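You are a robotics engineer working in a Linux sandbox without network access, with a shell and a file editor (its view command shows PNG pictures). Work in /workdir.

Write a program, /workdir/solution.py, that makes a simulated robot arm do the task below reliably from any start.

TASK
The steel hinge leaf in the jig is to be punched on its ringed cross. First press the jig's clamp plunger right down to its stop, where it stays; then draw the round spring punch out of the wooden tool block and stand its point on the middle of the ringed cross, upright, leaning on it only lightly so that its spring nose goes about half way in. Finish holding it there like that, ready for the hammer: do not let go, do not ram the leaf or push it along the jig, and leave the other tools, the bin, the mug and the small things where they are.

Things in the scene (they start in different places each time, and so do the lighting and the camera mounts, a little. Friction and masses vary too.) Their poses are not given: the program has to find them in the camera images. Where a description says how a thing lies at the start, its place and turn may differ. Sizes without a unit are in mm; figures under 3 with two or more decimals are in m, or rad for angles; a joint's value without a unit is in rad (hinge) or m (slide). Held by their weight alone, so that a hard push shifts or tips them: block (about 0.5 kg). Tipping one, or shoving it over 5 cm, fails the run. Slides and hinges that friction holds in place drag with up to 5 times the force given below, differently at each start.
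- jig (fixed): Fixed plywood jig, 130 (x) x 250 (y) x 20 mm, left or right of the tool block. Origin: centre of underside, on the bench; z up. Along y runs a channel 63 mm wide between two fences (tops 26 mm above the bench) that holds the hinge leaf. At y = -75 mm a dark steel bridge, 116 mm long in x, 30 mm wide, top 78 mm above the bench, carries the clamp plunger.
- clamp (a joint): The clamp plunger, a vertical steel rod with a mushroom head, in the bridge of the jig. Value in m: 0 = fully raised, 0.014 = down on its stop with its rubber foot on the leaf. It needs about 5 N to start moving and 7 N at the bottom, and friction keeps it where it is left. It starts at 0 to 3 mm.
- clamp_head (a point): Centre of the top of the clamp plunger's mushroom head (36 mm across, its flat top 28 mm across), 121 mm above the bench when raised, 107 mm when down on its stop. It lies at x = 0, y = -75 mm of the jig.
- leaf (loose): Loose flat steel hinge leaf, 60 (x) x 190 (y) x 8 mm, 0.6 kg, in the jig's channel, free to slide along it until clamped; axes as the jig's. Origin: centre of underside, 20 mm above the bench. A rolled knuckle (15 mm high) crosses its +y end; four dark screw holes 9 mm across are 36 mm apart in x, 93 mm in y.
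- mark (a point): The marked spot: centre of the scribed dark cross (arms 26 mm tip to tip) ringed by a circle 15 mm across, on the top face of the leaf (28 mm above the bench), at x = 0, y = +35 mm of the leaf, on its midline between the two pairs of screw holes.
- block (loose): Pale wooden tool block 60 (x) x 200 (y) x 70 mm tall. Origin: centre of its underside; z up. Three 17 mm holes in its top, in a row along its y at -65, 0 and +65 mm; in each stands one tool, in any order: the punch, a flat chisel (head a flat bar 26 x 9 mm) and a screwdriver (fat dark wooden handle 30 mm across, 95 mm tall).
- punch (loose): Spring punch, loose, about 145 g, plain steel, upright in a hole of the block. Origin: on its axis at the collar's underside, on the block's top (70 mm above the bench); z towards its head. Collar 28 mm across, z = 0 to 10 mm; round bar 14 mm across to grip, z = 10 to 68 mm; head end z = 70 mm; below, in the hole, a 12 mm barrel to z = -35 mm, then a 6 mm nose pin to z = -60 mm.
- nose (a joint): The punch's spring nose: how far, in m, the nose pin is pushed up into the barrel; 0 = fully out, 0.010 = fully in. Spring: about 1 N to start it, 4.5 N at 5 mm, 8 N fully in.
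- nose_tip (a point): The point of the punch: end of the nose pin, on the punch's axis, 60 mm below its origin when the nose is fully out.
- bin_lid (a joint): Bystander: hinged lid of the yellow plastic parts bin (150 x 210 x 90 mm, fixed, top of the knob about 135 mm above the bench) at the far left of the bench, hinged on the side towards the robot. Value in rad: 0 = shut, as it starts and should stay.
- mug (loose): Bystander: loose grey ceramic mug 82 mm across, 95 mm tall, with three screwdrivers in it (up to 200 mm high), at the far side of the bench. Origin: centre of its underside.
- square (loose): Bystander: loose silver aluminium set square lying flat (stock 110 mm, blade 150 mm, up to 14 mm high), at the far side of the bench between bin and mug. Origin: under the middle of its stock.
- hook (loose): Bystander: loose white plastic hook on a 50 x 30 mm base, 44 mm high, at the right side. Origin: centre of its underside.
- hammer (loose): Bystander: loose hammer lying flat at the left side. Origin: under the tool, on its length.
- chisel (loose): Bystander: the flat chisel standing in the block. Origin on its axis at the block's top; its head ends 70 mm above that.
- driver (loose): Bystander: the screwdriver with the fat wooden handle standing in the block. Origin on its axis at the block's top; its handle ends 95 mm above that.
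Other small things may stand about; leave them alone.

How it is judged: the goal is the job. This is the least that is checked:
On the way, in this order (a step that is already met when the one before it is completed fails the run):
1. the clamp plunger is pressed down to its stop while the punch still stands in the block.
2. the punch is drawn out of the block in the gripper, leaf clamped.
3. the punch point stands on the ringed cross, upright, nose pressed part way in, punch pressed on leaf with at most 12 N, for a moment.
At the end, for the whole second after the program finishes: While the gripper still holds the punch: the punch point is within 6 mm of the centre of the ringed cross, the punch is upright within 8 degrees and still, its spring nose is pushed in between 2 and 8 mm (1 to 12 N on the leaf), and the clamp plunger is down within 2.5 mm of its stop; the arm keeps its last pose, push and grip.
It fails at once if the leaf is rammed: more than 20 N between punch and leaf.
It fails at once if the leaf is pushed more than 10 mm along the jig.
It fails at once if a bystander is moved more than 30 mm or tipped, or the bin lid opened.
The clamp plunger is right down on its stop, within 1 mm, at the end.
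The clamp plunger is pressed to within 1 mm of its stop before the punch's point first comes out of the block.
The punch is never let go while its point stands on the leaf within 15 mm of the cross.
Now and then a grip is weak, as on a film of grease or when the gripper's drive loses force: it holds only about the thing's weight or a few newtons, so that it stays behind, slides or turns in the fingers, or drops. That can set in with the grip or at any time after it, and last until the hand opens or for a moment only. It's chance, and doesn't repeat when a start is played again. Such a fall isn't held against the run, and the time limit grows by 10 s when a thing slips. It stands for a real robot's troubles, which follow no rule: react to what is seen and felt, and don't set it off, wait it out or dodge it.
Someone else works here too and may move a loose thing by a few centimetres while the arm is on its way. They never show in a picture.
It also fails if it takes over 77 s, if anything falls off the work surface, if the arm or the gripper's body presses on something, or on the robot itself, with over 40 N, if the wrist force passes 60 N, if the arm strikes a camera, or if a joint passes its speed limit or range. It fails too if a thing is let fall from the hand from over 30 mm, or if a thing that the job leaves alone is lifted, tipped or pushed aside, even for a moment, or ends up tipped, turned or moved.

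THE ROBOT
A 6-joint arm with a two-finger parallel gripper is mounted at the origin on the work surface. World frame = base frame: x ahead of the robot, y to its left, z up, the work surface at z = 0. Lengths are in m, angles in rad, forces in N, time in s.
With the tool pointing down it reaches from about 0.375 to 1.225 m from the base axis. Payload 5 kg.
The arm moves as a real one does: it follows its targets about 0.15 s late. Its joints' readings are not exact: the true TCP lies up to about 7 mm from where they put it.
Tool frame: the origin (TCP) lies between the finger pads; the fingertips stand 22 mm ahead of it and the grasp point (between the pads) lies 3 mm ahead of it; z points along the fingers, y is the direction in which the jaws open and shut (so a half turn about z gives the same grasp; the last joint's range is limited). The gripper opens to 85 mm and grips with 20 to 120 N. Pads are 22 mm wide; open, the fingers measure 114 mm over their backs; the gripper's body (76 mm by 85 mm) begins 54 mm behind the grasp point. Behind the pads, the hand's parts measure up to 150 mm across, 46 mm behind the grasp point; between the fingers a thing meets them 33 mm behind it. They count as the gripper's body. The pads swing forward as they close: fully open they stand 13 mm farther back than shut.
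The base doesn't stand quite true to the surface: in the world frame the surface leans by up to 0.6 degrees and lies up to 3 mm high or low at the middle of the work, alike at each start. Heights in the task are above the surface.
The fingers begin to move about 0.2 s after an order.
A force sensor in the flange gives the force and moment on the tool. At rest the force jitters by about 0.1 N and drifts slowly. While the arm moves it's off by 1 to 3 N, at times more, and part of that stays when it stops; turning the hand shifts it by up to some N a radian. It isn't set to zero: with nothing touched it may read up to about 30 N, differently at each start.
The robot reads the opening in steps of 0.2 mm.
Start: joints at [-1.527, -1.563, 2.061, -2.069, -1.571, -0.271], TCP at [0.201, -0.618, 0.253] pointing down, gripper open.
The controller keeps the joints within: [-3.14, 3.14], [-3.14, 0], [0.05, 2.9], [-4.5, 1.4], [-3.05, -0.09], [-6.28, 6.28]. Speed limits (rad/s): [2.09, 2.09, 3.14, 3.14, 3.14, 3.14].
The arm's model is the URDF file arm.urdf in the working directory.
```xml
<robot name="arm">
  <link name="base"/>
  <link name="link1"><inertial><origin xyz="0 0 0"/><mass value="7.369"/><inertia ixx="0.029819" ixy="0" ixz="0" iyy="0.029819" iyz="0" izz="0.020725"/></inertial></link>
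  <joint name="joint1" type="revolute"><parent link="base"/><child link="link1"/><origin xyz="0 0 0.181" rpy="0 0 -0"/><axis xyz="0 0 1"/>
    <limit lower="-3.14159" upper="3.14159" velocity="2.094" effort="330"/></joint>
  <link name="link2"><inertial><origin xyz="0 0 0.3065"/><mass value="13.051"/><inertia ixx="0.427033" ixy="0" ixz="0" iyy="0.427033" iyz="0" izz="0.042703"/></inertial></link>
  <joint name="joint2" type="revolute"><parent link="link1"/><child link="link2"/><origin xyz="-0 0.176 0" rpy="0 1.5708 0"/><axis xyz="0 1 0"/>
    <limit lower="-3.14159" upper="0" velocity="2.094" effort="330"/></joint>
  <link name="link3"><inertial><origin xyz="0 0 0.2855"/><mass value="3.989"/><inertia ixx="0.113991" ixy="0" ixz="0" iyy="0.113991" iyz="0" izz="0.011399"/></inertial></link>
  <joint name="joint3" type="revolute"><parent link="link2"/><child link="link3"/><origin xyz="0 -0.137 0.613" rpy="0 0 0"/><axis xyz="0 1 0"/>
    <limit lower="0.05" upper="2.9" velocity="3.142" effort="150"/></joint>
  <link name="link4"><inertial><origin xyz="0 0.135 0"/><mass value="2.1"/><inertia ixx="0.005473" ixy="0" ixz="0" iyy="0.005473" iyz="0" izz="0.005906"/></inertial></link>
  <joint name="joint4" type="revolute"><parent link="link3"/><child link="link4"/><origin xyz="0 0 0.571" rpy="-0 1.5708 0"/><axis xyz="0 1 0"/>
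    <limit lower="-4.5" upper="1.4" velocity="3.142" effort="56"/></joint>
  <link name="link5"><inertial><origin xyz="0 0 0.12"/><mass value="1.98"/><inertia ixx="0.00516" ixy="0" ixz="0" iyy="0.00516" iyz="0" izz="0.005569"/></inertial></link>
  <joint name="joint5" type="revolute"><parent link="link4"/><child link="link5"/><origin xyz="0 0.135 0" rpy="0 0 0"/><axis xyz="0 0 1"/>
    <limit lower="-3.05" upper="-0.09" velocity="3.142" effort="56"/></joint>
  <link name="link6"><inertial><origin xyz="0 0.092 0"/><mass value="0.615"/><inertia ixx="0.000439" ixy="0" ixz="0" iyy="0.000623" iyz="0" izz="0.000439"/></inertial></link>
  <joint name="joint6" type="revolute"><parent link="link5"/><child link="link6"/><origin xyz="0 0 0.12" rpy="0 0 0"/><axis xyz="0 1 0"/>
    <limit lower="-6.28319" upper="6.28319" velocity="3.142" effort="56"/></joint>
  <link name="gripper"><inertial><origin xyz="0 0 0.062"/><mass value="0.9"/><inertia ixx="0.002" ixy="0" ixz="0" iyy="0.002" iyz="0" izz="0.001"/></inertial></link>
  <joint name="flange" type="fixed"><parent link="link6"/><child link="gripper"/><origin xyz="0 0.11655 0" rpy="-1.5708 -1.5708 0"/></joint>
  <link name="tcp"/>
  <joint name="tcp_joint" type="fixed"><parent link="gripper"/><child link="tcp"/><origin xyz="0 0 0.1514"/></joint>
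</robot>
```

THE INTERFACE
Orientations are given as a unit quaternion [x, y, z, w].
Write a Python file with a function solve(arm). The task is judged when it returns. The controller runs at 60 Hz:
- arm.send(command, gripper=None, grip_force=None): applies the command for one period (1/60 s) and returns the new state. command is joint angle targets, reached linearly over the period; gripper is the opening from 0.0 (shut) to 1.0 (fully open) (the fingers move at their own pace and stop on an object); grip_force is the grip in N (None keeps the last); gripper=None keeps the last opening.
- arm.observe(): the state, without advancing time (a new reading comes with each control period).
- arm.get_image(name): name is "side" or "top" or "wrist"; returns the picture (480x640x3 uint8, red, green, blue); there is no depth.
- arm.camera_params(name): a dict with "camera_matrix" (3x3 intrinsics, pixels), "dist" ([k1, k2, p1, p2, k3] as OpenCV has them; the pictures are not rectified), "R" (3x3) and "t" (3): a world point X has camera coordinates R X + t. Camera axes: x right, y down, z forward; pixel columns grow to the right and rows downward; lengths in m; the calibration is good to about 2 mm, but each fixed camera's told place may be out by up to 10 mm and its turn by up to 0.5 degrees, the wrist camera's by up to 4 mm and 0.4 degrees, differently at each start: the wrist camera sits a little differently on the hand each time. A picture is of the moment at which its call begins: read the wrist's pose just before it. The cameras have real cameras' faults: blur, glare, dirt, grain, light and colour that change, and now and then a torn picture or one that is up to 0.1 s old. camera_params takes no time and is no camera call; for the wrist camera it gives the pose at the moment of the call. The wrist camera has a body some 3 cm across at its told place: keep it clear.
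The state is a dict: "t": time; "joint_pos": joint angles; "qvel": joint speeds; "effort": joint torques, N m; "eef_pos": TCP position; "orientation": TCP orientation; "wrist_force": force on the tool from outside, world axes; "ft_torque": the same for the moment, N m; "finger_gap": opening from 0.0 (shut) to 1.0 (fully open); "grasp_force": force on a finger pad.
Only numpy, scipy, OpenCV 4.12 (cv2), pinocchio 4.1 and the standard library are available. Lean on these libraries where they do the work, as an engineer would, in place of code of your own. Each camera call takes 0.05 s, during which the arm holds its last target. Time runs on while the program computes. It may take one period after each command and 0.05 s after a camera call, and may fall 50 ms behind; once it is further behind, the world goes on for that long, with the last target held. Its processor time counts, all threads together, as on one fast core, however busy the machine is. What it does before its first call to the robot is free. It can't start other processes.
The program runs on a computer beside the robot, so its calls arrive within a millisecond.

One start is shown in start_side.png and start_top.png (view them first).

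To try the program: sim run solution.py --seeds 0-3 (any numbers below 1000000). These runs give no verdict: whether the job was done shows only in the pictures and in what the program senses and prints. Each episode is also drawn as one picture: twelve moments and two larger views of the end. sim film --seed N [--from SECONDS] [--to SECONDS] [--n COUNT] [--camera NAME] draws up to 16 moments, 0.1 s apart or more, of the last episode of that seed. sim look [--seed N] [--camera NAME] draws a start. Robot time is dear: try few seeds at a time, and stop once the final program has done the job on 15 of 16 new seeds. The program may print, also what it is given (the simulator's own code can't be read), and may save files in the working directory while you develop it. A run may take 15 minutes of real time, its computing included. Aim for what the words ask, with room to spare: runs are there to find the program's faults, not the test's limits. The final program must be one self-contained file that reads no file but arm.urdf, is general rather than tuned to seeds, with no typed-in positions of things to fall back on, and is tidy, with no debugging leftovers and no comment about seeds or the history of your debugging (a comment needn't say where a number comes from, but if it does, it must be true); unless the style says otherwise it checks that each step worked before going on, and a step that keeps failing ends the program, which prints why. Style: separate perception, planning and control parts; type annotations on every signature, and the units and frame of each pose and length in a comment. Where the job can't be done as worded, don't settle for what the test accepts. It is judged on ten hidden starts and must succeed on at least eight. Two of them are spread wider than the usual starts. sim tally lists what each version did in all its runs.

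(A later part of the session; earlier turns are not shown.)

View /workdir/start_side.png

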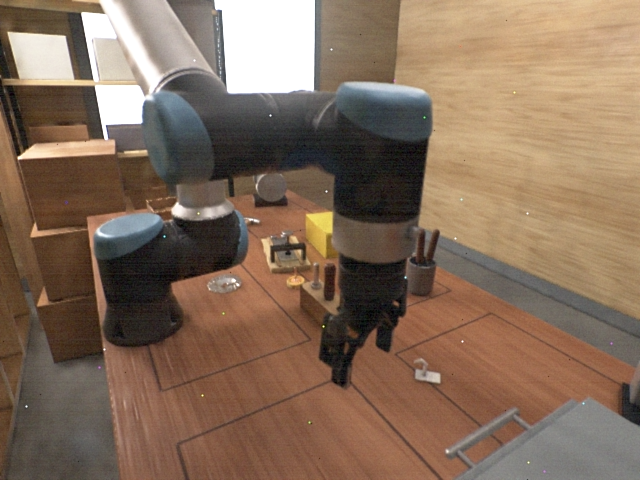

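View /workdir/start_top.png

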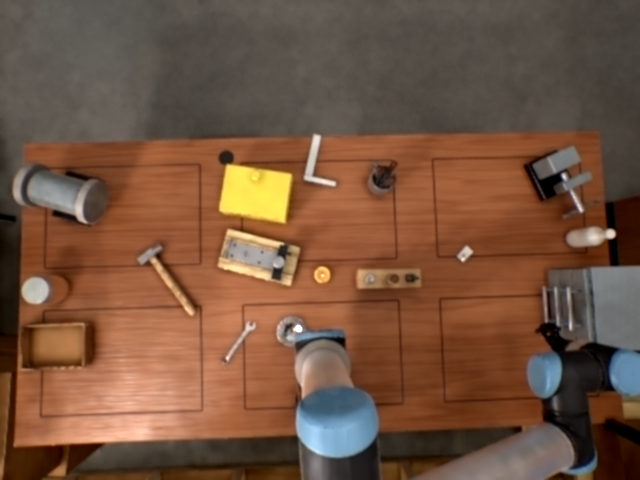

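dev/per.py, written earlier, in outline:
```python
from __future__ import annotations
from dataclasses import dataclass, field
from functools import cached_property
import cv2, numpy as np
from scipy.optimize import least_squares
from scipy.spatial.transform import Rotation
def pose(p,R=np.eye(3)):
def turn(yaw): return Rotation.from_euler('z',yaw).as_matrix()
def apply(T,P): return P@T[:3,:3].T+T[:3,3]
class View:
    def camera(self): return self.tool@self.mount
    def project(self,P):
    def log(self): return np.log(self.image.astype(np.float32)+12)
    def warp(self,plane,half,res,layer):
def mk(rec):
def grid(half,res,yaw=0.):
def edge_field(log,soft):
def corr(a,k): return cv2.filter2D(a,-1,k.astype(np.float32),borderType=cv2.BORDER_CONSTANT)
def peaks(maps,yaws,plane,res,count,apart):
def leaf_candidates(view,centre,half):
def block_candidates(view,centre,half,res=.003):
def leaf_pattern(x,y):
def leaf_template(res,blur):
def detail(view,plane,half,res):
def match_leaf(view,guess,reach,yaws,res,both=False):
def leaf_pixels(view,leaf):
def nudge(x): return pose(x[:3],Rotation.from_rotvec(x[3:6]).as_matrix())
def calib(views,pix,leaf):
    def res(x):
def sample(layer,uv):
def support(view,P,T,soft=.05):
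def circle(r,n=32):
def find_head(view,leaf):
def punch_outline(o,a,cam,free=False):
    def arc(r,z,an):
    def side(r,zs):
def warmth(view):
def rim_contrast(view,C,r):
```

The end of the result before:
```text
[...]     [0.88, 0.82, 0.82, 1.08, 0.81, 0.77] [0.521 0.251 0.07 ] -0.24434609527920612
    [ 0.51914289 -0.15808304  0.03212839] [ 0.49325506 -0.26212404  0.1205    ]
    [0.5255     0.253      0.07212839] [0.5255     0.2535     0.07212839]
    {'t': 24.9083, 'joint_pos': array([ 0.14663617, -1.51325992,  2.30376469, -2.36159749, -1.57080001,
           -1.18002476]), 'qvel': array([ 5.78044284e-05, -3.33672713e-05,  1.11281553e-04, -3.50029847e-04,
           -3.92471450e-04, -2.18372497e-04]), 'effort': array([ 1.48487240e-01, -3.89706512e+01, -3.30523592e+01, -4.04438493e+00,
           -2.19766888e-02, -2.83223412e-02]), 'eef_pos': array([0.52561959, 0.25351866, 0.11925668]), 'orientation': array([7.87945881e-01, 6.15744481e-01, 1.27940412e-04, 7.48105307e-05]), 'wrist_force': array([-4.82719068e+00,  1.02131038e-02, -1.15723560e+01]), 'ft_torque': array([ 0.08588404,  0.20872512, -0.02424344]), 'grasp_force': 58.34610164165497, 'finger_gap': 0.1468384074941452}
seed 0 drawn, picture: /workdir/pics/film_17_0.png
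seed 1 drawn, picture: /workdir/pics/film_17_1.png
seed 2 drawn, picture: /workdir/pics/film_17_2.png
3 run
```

```bash
cd /workdir; ls data/g_*; python -c "
import pickle,cv2,numpy as np,glob
rows=[]
for f in sorted(glob.glob('data/g_*')):
    o,l,leaf,m,p=pickle.load(open(f,'rb'))
    r=[cv2.resize(o[k][3][170:330,270:430],None,fx=2.8,fy=2.8,interpolation=cv2.INTER_CUBIC) for k in ('down','over','around','held','up','high','hover','end')]
    rows+=[np.hstack(r[:4]),np.hstack(r[4:])]
    c=[s for s in l if 'cmd' in s]
    for i,s in enumerate(c):
        if i%8==0 or (s['f'][2]>28 and i%2==0 and s['f'][2]-c[i-2]['f'][2]>.5): print('%.2f cmd %.2f z %.2f'%(s['t'],s['cmd'][2]*1e3,s['eef_pos'][2]*1e3),s['f'].round(1),round(s['finger_gap'],3),round(s['grasp_force'],1))
    print()
cv2.imwrite('m0.png',np.vstack(rows)[...,::-1])
"
```

View /workdir/m0.png

```text
data/g_131.pkl
data/g_251.pkl
11.86 cmd 155.10 z 155.21 [-0.1  0.2  0. ] 0.0 0.0
11.99 cmd 154.44 z 155.02 [ 0.3 -0.4  0.3] 0.0 0.0
12.12 cmd 153.77 z 154.48 [ 0.3 -0.2 -0.1] 0.0 0.0
12.26 cmd 153.10 z 153.80 [-0.2  0.5  0.3] 0.0 0.0
12.39 cmd 152.44 z 153.15 [ 0.1 -0.1 -0. ] 0.0 0.0
12.53 cmd 151.77 z 152.49 [-0.4  0.1  0.6] 0.0 0.0
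12.66 cmd 151.10 z 151.84 [-0.8  0.5  0.7] 0.0 0.0
12.79 cmd 150.44 z 151.14 [-0.8  0.7  0.6] 0.0 0.0
12.93 cmd 149.77 z 150.48 [-0.3  0.2  0.4] 0.0 0.0
13.06 cmd 149.10 z 149.83 [-0.7  0.2  0.4] 0.0 0.0
13.19 cmd 148.44 z 149.16 [-0.6  0.2 -0. ] 0.0 0.0
13.32 cmd 147.77 z 148.49 [-0.   0.6  0.1] 0.0 0.0
13.46 cmd 147.10 z 147.82 [0.1 0.6 0.5] 0.0 0.0
13.59 cmd 146.44 z 147.16 [0.1 0.1 0.5] 0.0 0.0
13.72 cmd 145.77 z 146.56 [-2.1  0.8  4. ] -0.0 2.0
13.86 cmd 145.10 z 145.97 [-2.1  1.   3.6] -0.0 2.0
13.99 cmd 144.44 z 145.30 [-1.7  0.5  4. ] -0.0 2.1
14.12 cmd 143.77 z 144.64 [-2.1  0.8  4.3] -0.0 2.1
14.26 cmd 143.10 z 143.98 [-2.3  0.1  4.5] -0.0 2.2
14.39 cmd 142.44 z 143.34 [-2.4  0.3  4.3] -0.0 2.3
14.53 cmd 141.77 z 142.68 [-3.   0.5  4.3] -0.0 2.3
14.66 cmd 141.10 z 142.01 [-2.7  0.5  4.4] -0.0 2.4
14.79 cmd 140.44 z 141.36 [-2.4 -0.   4.8] -0.0 2.4
14.93 cmd 139.77 z 140.67 [-2.8  0.1  5.1] -0.0 2.5
15.06 cmd 139.10 z 140.01 [-2.4  0.2  4.8] -0.0 2.6
15.19 cmd 138.44 z 139.37 [-3.  -0.4  5.1] -0.0 2.6
15.32 cmd 137.77 z 138.71 [-2.6 -0.3  5.1] -0.0 2.7
15.46 cmd 137.10 z 138.06 [-2.6 -0.5  5.5] -0.0 2.7
15.59 cmd 136.44 z 137.38 [-2.8 -0.5  5.2] -0.0 2.8
15.72 cmd 135.77 z 136.72 [-3.  -0.7  5.4] -0.0 2.9
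15.86 cmd 135.10 z 136.03 [-3.6 -0.1  5.5] -0.0 2.9
15.99 cmd 134.44 z 135.40 [-3.3 -0.7  5.6] -0.0 3.0
16.12 cmd 133.77 z 134.74 [-3.6 -0.6  6. ] -0.0 3.0
16.26 cmd 133.10 z 134.13 [-6.2 -0.6 12.8] -0.0 6.2
16.39 cmd 132.44 z 133.97 [-16.8  -0.5  31.3] -0.0 15.7
16.43 cmd 132.27 z 133.90 [-18.8  -1.   35.5] -0.0 17.8
16.46 cmd 132.19 z 133.88 [-21.5  -0.9  39.9] -0.0 20.0
16.49 cmd 132.19 z 133.86 [-24.2  -0.5  44.7] -0.0 22.2
16.52 cmd 132.19 z 133.81 [-25.8  -0.7  47.2] -0.0 23.8
16.56 cmd 132.19 z 133.81 [-27.1  -0.7  49. ] -0.0 24.7
16.59 cmd 132.19 z 133.79 [-27.8  -0.8  50.5] -0.0 25.2
16.62 cmd 132.19 z 133.80 [-28.2  -0.7  51.1] -0.0 25.5
16.66 cmd 132.19 z 133.78 [-28.3  -0.5  51.3] -0.0 25.6
16.69 cmd 132.19 z 133.81 [-28.5  -1.   51.9] -0.0 25.7
16.79 cmd 132.19 z 133.78 [-28.9  -0.7  51.8] -0.0 25.8
16.93 cmd 132.19 z 133.78 [-29.   -0.8  51.6] -0.0 25.8
17.06 cmd 132.19 z 133.77 [-28.9  -1.1  52.2] -0.0 25.8
32.91 cmd 150.75 z 151.05 [0.1 0.  0.1] 0.147 58.4
33.04 cmd 150.09 z 150.65 [-0.2 -0.3 -0.2] 0.147 58.4
33.17 cmd 149.42 z 150.03 [-0.1 -0.3  0.2] 0.147 58.4
33.31 cmd 148.75 z 149.39 [ 0.1 -0.6  0.2] 0.147 58.4
33.44 cmd 148.09 z 148.71 [ 0.  -0.  -0.4] 0.147 58.4
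33.58 cmd 147.42 z 148.03 [-0.3 -0.4  0.1] 0.147 58.4
33.71 cmd 146.75 z 147.37 [-0.   0.1 -0.4] 0.147 58.4
33.84 cmd 146.09 z 146.69 [-0.2  0.2 -0.3] 0.147 58.4
33.98 cmd 145.42 z 146.05 [ 0.2 -0.7 -0.6] 0.147 58.4
34.11 cmd 144.75 z 145.38 [ 0.  -0.2 -0.7] 0.147 58.4
34.24 cmd 144.09 z 144.69 [-0.  -0.3  0.1] 0.147 58.4
34.38 cmd 143.42 z 144.04 [-0.  -0.9 -0. ] 0.147 58.4
34.51 cmd 142.75 z 143.37 [ 0.2 -0.4 -0. ] 0.147 58.4
34.64 cmd 142.09 z 142.72 [ 0.4 -0.3  0.2] 0.147 58.4
34.77 cmd 141.42 z 142.03 [ 0.3 -0.3 -0.1] 0.147 58.4
34.91 cmd 140.75 z 141.37 [ 0.2 -0.3  0. ] 0.147 58.4
35.04 cmd 140.09 z 140.71 [ 0.4 -0.3 -0.3] 0.147 58.4
35.17 cmd 139.42 z 140.03 [ 0.5 -0.2  0.2] 0.147 58.4
35.31 cmd 138.75 z 139.36 [ 0.1 -0.2  0. ] 0.147 58.4
35.44 cmd 138.09 z 138.70 [ 0.2 -0.4  0.2] 0.147 58.4
35.58 cmd 137.42 z 138.05 [ 0.  -0.1 -0.1] 0.147 58.4
35.71 cmd 136.75 z 137.36 [-0.1 -0.5  0.1] 0.147 58.4
35.84 cmd 136.09 z 136.68 [-0.   0.1 -0.3] 0.147 58.4
35.98 cmd 135.42 z 136.05 [0.1 0.1 0.6] 0.147 58.4
36.11 cmd 134.75 z 135.47 [-0.5 -0.5  1.5] 0.147 58.5
36.24 cmd 134.09 z 134.82 [-0.8 -0.1  2.1] 0.147 58.6
36.38 cmd 133.42 z 134.18 [-0.7 -0.2  2.9] 0.147 58.6
36.51 cmd 132.75 z 133.53 [-0.7 -0.5  2.7] 0.147 58.7
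36.64 cmd 132.09 z 132.88 [-0.4 -0.6  2.8] 0.147 58.7
36.77 cmd 131.42 z 132.25 [-0.4 -0.4  3.3] 0.147 58.8
36.91 cmd 130.75 z 131.63 [-0.8 -0.9  4.4] 0.147 58.8
37.04 cmd 130.50 z 130.95 [-0.8 -0.9  4.4] 0.147 58.8
37.17 cmd 130.50 z 130.72 [-0.6 -0.7  4.7] 0.147 58.9
37.31 cmd 130.50 z 130.70 [-0.7 -0.5  4.4] 0.147 58.9
37.44 cmd 130.50 z 130.67 [-0.9 -0.4  4.5] 0.147 58.9
37.58 cmd 130.50 z 130.66 [-0.8 -1.   4.4] 0.147 58.9

11.89 cmd 155.42 z 155.51 [ 0.  -0.1 -0.5] 0.0 0.0
12.03 cmd 154.75 z 155.32 [ 0.2 -0.  -0.2] 0.0 0.0
12.16 cmd 154.08 z 154.79 [ 0.1  0.2 -0.5] 0.0 0.0
12.29 cmd 153.42 z 154.16 [ 0.4  0.1 -0.8] 0.0 0.0
12.43 cmd 152.75 z 153.47 [ 0.5  0.4 -0.6] 0.0 0.0
12.56 cmd 152.08 z 152.81 [ 0.2  0.1 -0.2] 0.0 0.0
12.69 cmd 151.42 z 152.14 [ 0.2 -0.3 -0. ] 0.0 0.0
12.82 cmd 150.75 z 151.47 [ 0.  -0.1  0.1] 0.0 0.0
12.96 cmd 150.08 z 150.80 [ 0.8 -0.  -0.2] 0.0 0.0
13.09 cmd 149.42 z 150.13 [ 0.1  0.2 -0.3] 0.0 0.0
13.22 cmd 148.75 z 149.46 [-0.   0.1 -0.2] 0.0 0.0
13.36 cmd 148.08 z 148.93 [-1.2  1.4  4. ] -0.0 2.0
13.49 cmd 147.42 z 148.29 [-1.4  1.3  3.9] -0.0 2.0
13.62 cmd 146.75 z 147.62 [-1.2  1.5  4. ] -0.0 2.1
13.76 cmd 146.08 z 146.97 [-0.9  1.4  3.8] -0.0 2.1
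13.89 cmd 145.42 z 146.32 [-1.   1.3  3.8] -0.0 2.2
14.03 cmd 144.75 z 145.65 [-1.2  1.7  3.8] -0.0 2.3
14.16 cmd 144.08 z 145.00 [-0.7  1.7  4.3] -0.0 2.3
14.29 cmd 143.42 z 144.32 [-1.1  1.5  3.8] -0.0 2.4
14.43 cmd 142.75 z 143.68 [-0.9  1.7  4.3] -0.0 2.4
14.56 cmd 142.08 z 143.02 [-1.   1.6  4.4] -0.0 2.5
14.69 cmd 141.42 z 142.34 [-1.   1.9  4.6] -0.0 2.6
14.82 cmd 140.75 z 141.72 [-1.5  1.5  4.6] -0.0 2.6
14.96 cmd 140.08 z 141.02 [-1.7  1.8  4.8] -0.0 2.7
15.09 cmd 139.42 z 140.36 [-2.3  2.2  5.1] -0.0 2.7
15.22 cmd 138.75 z 139.72 [-1.7  1.8  5.1] -0.0 2.8
15.36 cmd 138.08 z 139.06 [-1.8  2.1  5.6] -0.0 2.9
15.49 cmd 137.42 z 138.42 [-1.7  2.   6.4] -0.0 2.9
15.62 cmd 136.75 z 137.75 [-1.9  2.   6.2] -0.0 3.0
15.76 cmd 136.08 z 137.06 [-1.9  2.1  6.2] -0.0 3.0
15.89 cmd 135.42 z 136.44 [-2.9  3.  11.2] -0.0 5.8
16.02 cmd 134.75 z 136.24 [-11.3  10.4  29.9] -0.0 14.8
16.06 cmd 134.58 z 136.20 [-13.   12.4  34.4] -0.0 17.0
16.09 cmd 134.50 z 136.17 [-14.8  14.   38.7] -0.0 19.2
16.12 cmd 134.50 z 136.13 [-16.4  15.6  42.6] -0.0 21.3
16.16 cmd 134.50 z 136.11 [-18.2  17.   46.1] -0.0 23.0
16.19 cmd 134.50 z 136.09 [-18.8  17.7  48. ] -0.0 23.9
16.23 cmd 134.50 z 136.09 [-19.8  17.9  49.3] -0.0 24.4
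16.29 cmd 134.50 z 136.08 [-20.   18.4  49.7] -0.0 24.8
16.43 cmd 134.50 z 136.05 [-19.9  18.6  50.3] -0.0 25.0
16.56 cmd 134.50 z 136.06 [-20.1  18.6  50.2] -0.0 25.0
16.69 cmd 134.50 z 136.05 [-20.   18.   50.2] -0.0 25.0
32.61 cmd 150.70 z 151.00 [-0.1  0.1  0.2] 0.147 58.4
32.74 cmd 150.03 z 150.62 [-0.3  0.1  0.1] 0.147 58.4
32.88 cmd 149.37 z 149.98 [-0.1 -0.2  0.2] 0.147 58.4
33.01 cmd 148.70 z 149.34 [ 0.3 -0.5 -0. ] 0.147 58.4
33.14 cmd 148.03 z 148.66 [ 0.3 -0.3 -0.1] 0.147 58.4
33.27 cmd 147.37 z 147.98 [-0.1 -0.3  0.1] 0.147 58.4
33.41 cmd 146.70 z 147.34 [-0.3 -0.  -0.1] 0.147 58.4
33.54 cmd 146.03 z 146.68 [-0.4  0.3 -0. ] 0.147 58.4
33.67 cmd 145.37 z 146.00 [-0.1 -0.4 -0.1] 0.147 58.4
33.81 cmd 144.70 z 145.29 [ 0.3 -0.1  0.2] 0.147 58.4
33.94 cmd 144.03 z 144.68 [ 0.3 -0.7 -0. ] 0.147 58.4
34.08 cmd 143.37 z 143.99 [ 0.5 -0.3  0.4] 0.147 58.4
34.21 cmd 142.70 z 143.33 [ 0.5 -0.2  0. ] 0.147 58.4
34.34 cmd 142.03 z 142.69 [ 0.2 -0.1  0.2] 0.147 58.4
34.48 cmd 141.37 z 142.00 [ 0.6 -0.4  0.1] 0.147 58.4
34.61 cmd 140.70 z 141.31 [ 0.1 -0.1 -0.3] 0.147 58.4
34.74 cmd 140.03 z 140.67 [-0.4  0.1 -0.2] 0.147 58.4
34.88 cmd 139.37 z 140.01 [-0.  -0.3  0.4] 0.147 58.4
35.01 cmd 138.70 z 139.31 [-0.2 -0.1 -0.2] 0.147 58.4
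35.14 cmd 138.03 z 138.73 [-0.3 -0.1  1.5] 0.147 58.4
35.27 cmd 137.37 z 138.11 [0.1 0.1 2. ] 0.147 58.5
35.41 cmd 136.70 z 137.47 [-0.1 -0.2  2.5] 0.147 58.5
35.54 cmd 136.03 z 136.82 [-0.3  0.2  2.7] 0.147 58.6
35.67 cmd 135.37 z 136.17 [-0.2  0.4  3.1] 0.147 58.6
35.81 cmd 134.70 z 135.49 [0.2 0.1 3.9] 0.147 58.6
35.94 cmd 134.03 z 134.87 [-0.1  0.5  4. ] 0.147 58.7
36.08 cmd 133.62 z 134.24 [-0.1  0.5  4.6] 0.147 58.7
36.21 cmd 133.62 z 133.86 [-0.4  0.6  4.8] 0.147 58.8
36.34 cmd 133.62 z 133.80 [-0.5  0.6  4.9] 0.147 58.8
36.48 cmd 133.62 z 133.80 [-0.4  0.4  5. ] 0.147 58.8
36.61 cmd 133.62 z 133.79 [-0.4  0.7  4.8] 0.147 58.8
```

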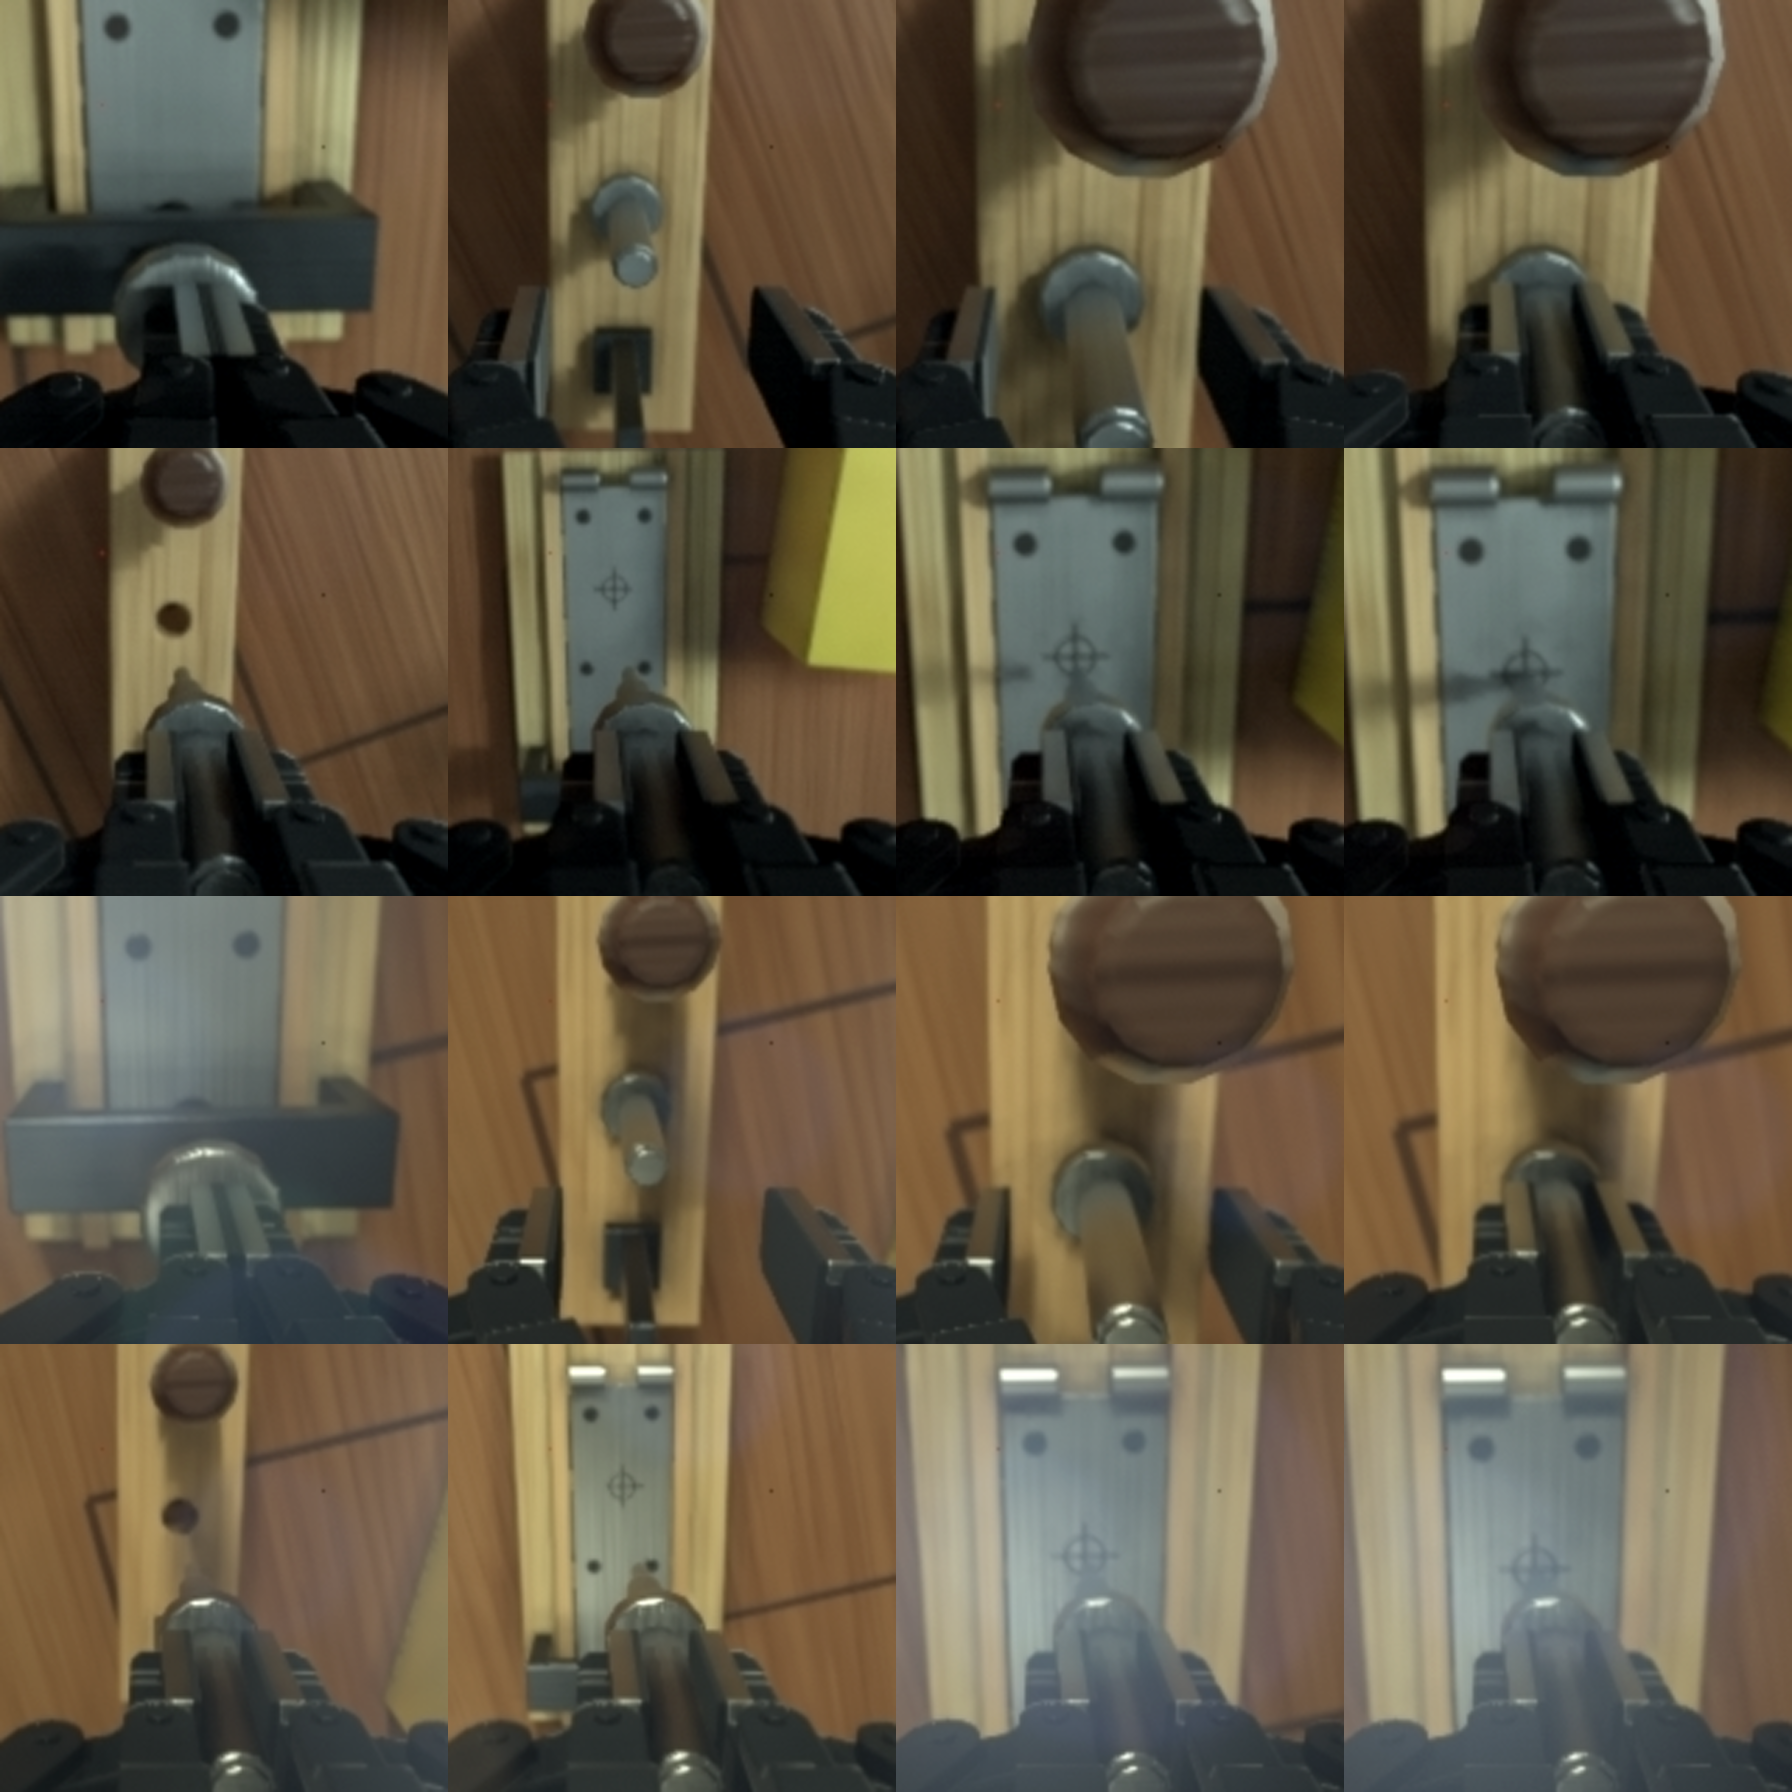

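```bash
cd /workdir; python -c "
import sys;sys.path.insert(0,'dev')
from per import *
import pickle,glob
rows=[]
for f in sorted(glob.glob('data/g_*')):
    o,l,leaf,m,p=pickle.load(open(f,'rb'));r=[]
    for k in ('held','up','high','end'):
        v=mk(o[k][:4]);v.mount=m
        a=cv2.resize(v.image[235:365,300:390],None,fx=5,fy=5,interpolation=cv2.INTER_CUBIC);a=(255*(a/255.)**.6).astype(np.uint8)
        if k in('up',):
          for rr,z in((.014,.01),(.014,0),(.007,.068),(.003,-.06),(.006,-.035)):
            for q in v.project(apply(v.tool,circle(rr)[0]+[0,0,.0435-z])): cv2.circle(a,tuple(((q-[300,235]+.5)*5).astype(int).tolist()),1,(0,255,0),-1)
        r.append(a)
    rows.append(np.hstack(r))
cv2.imwrite('m0.png',np.vstack(rows)[...,::-1])
"
```

View /workdir/m0.png

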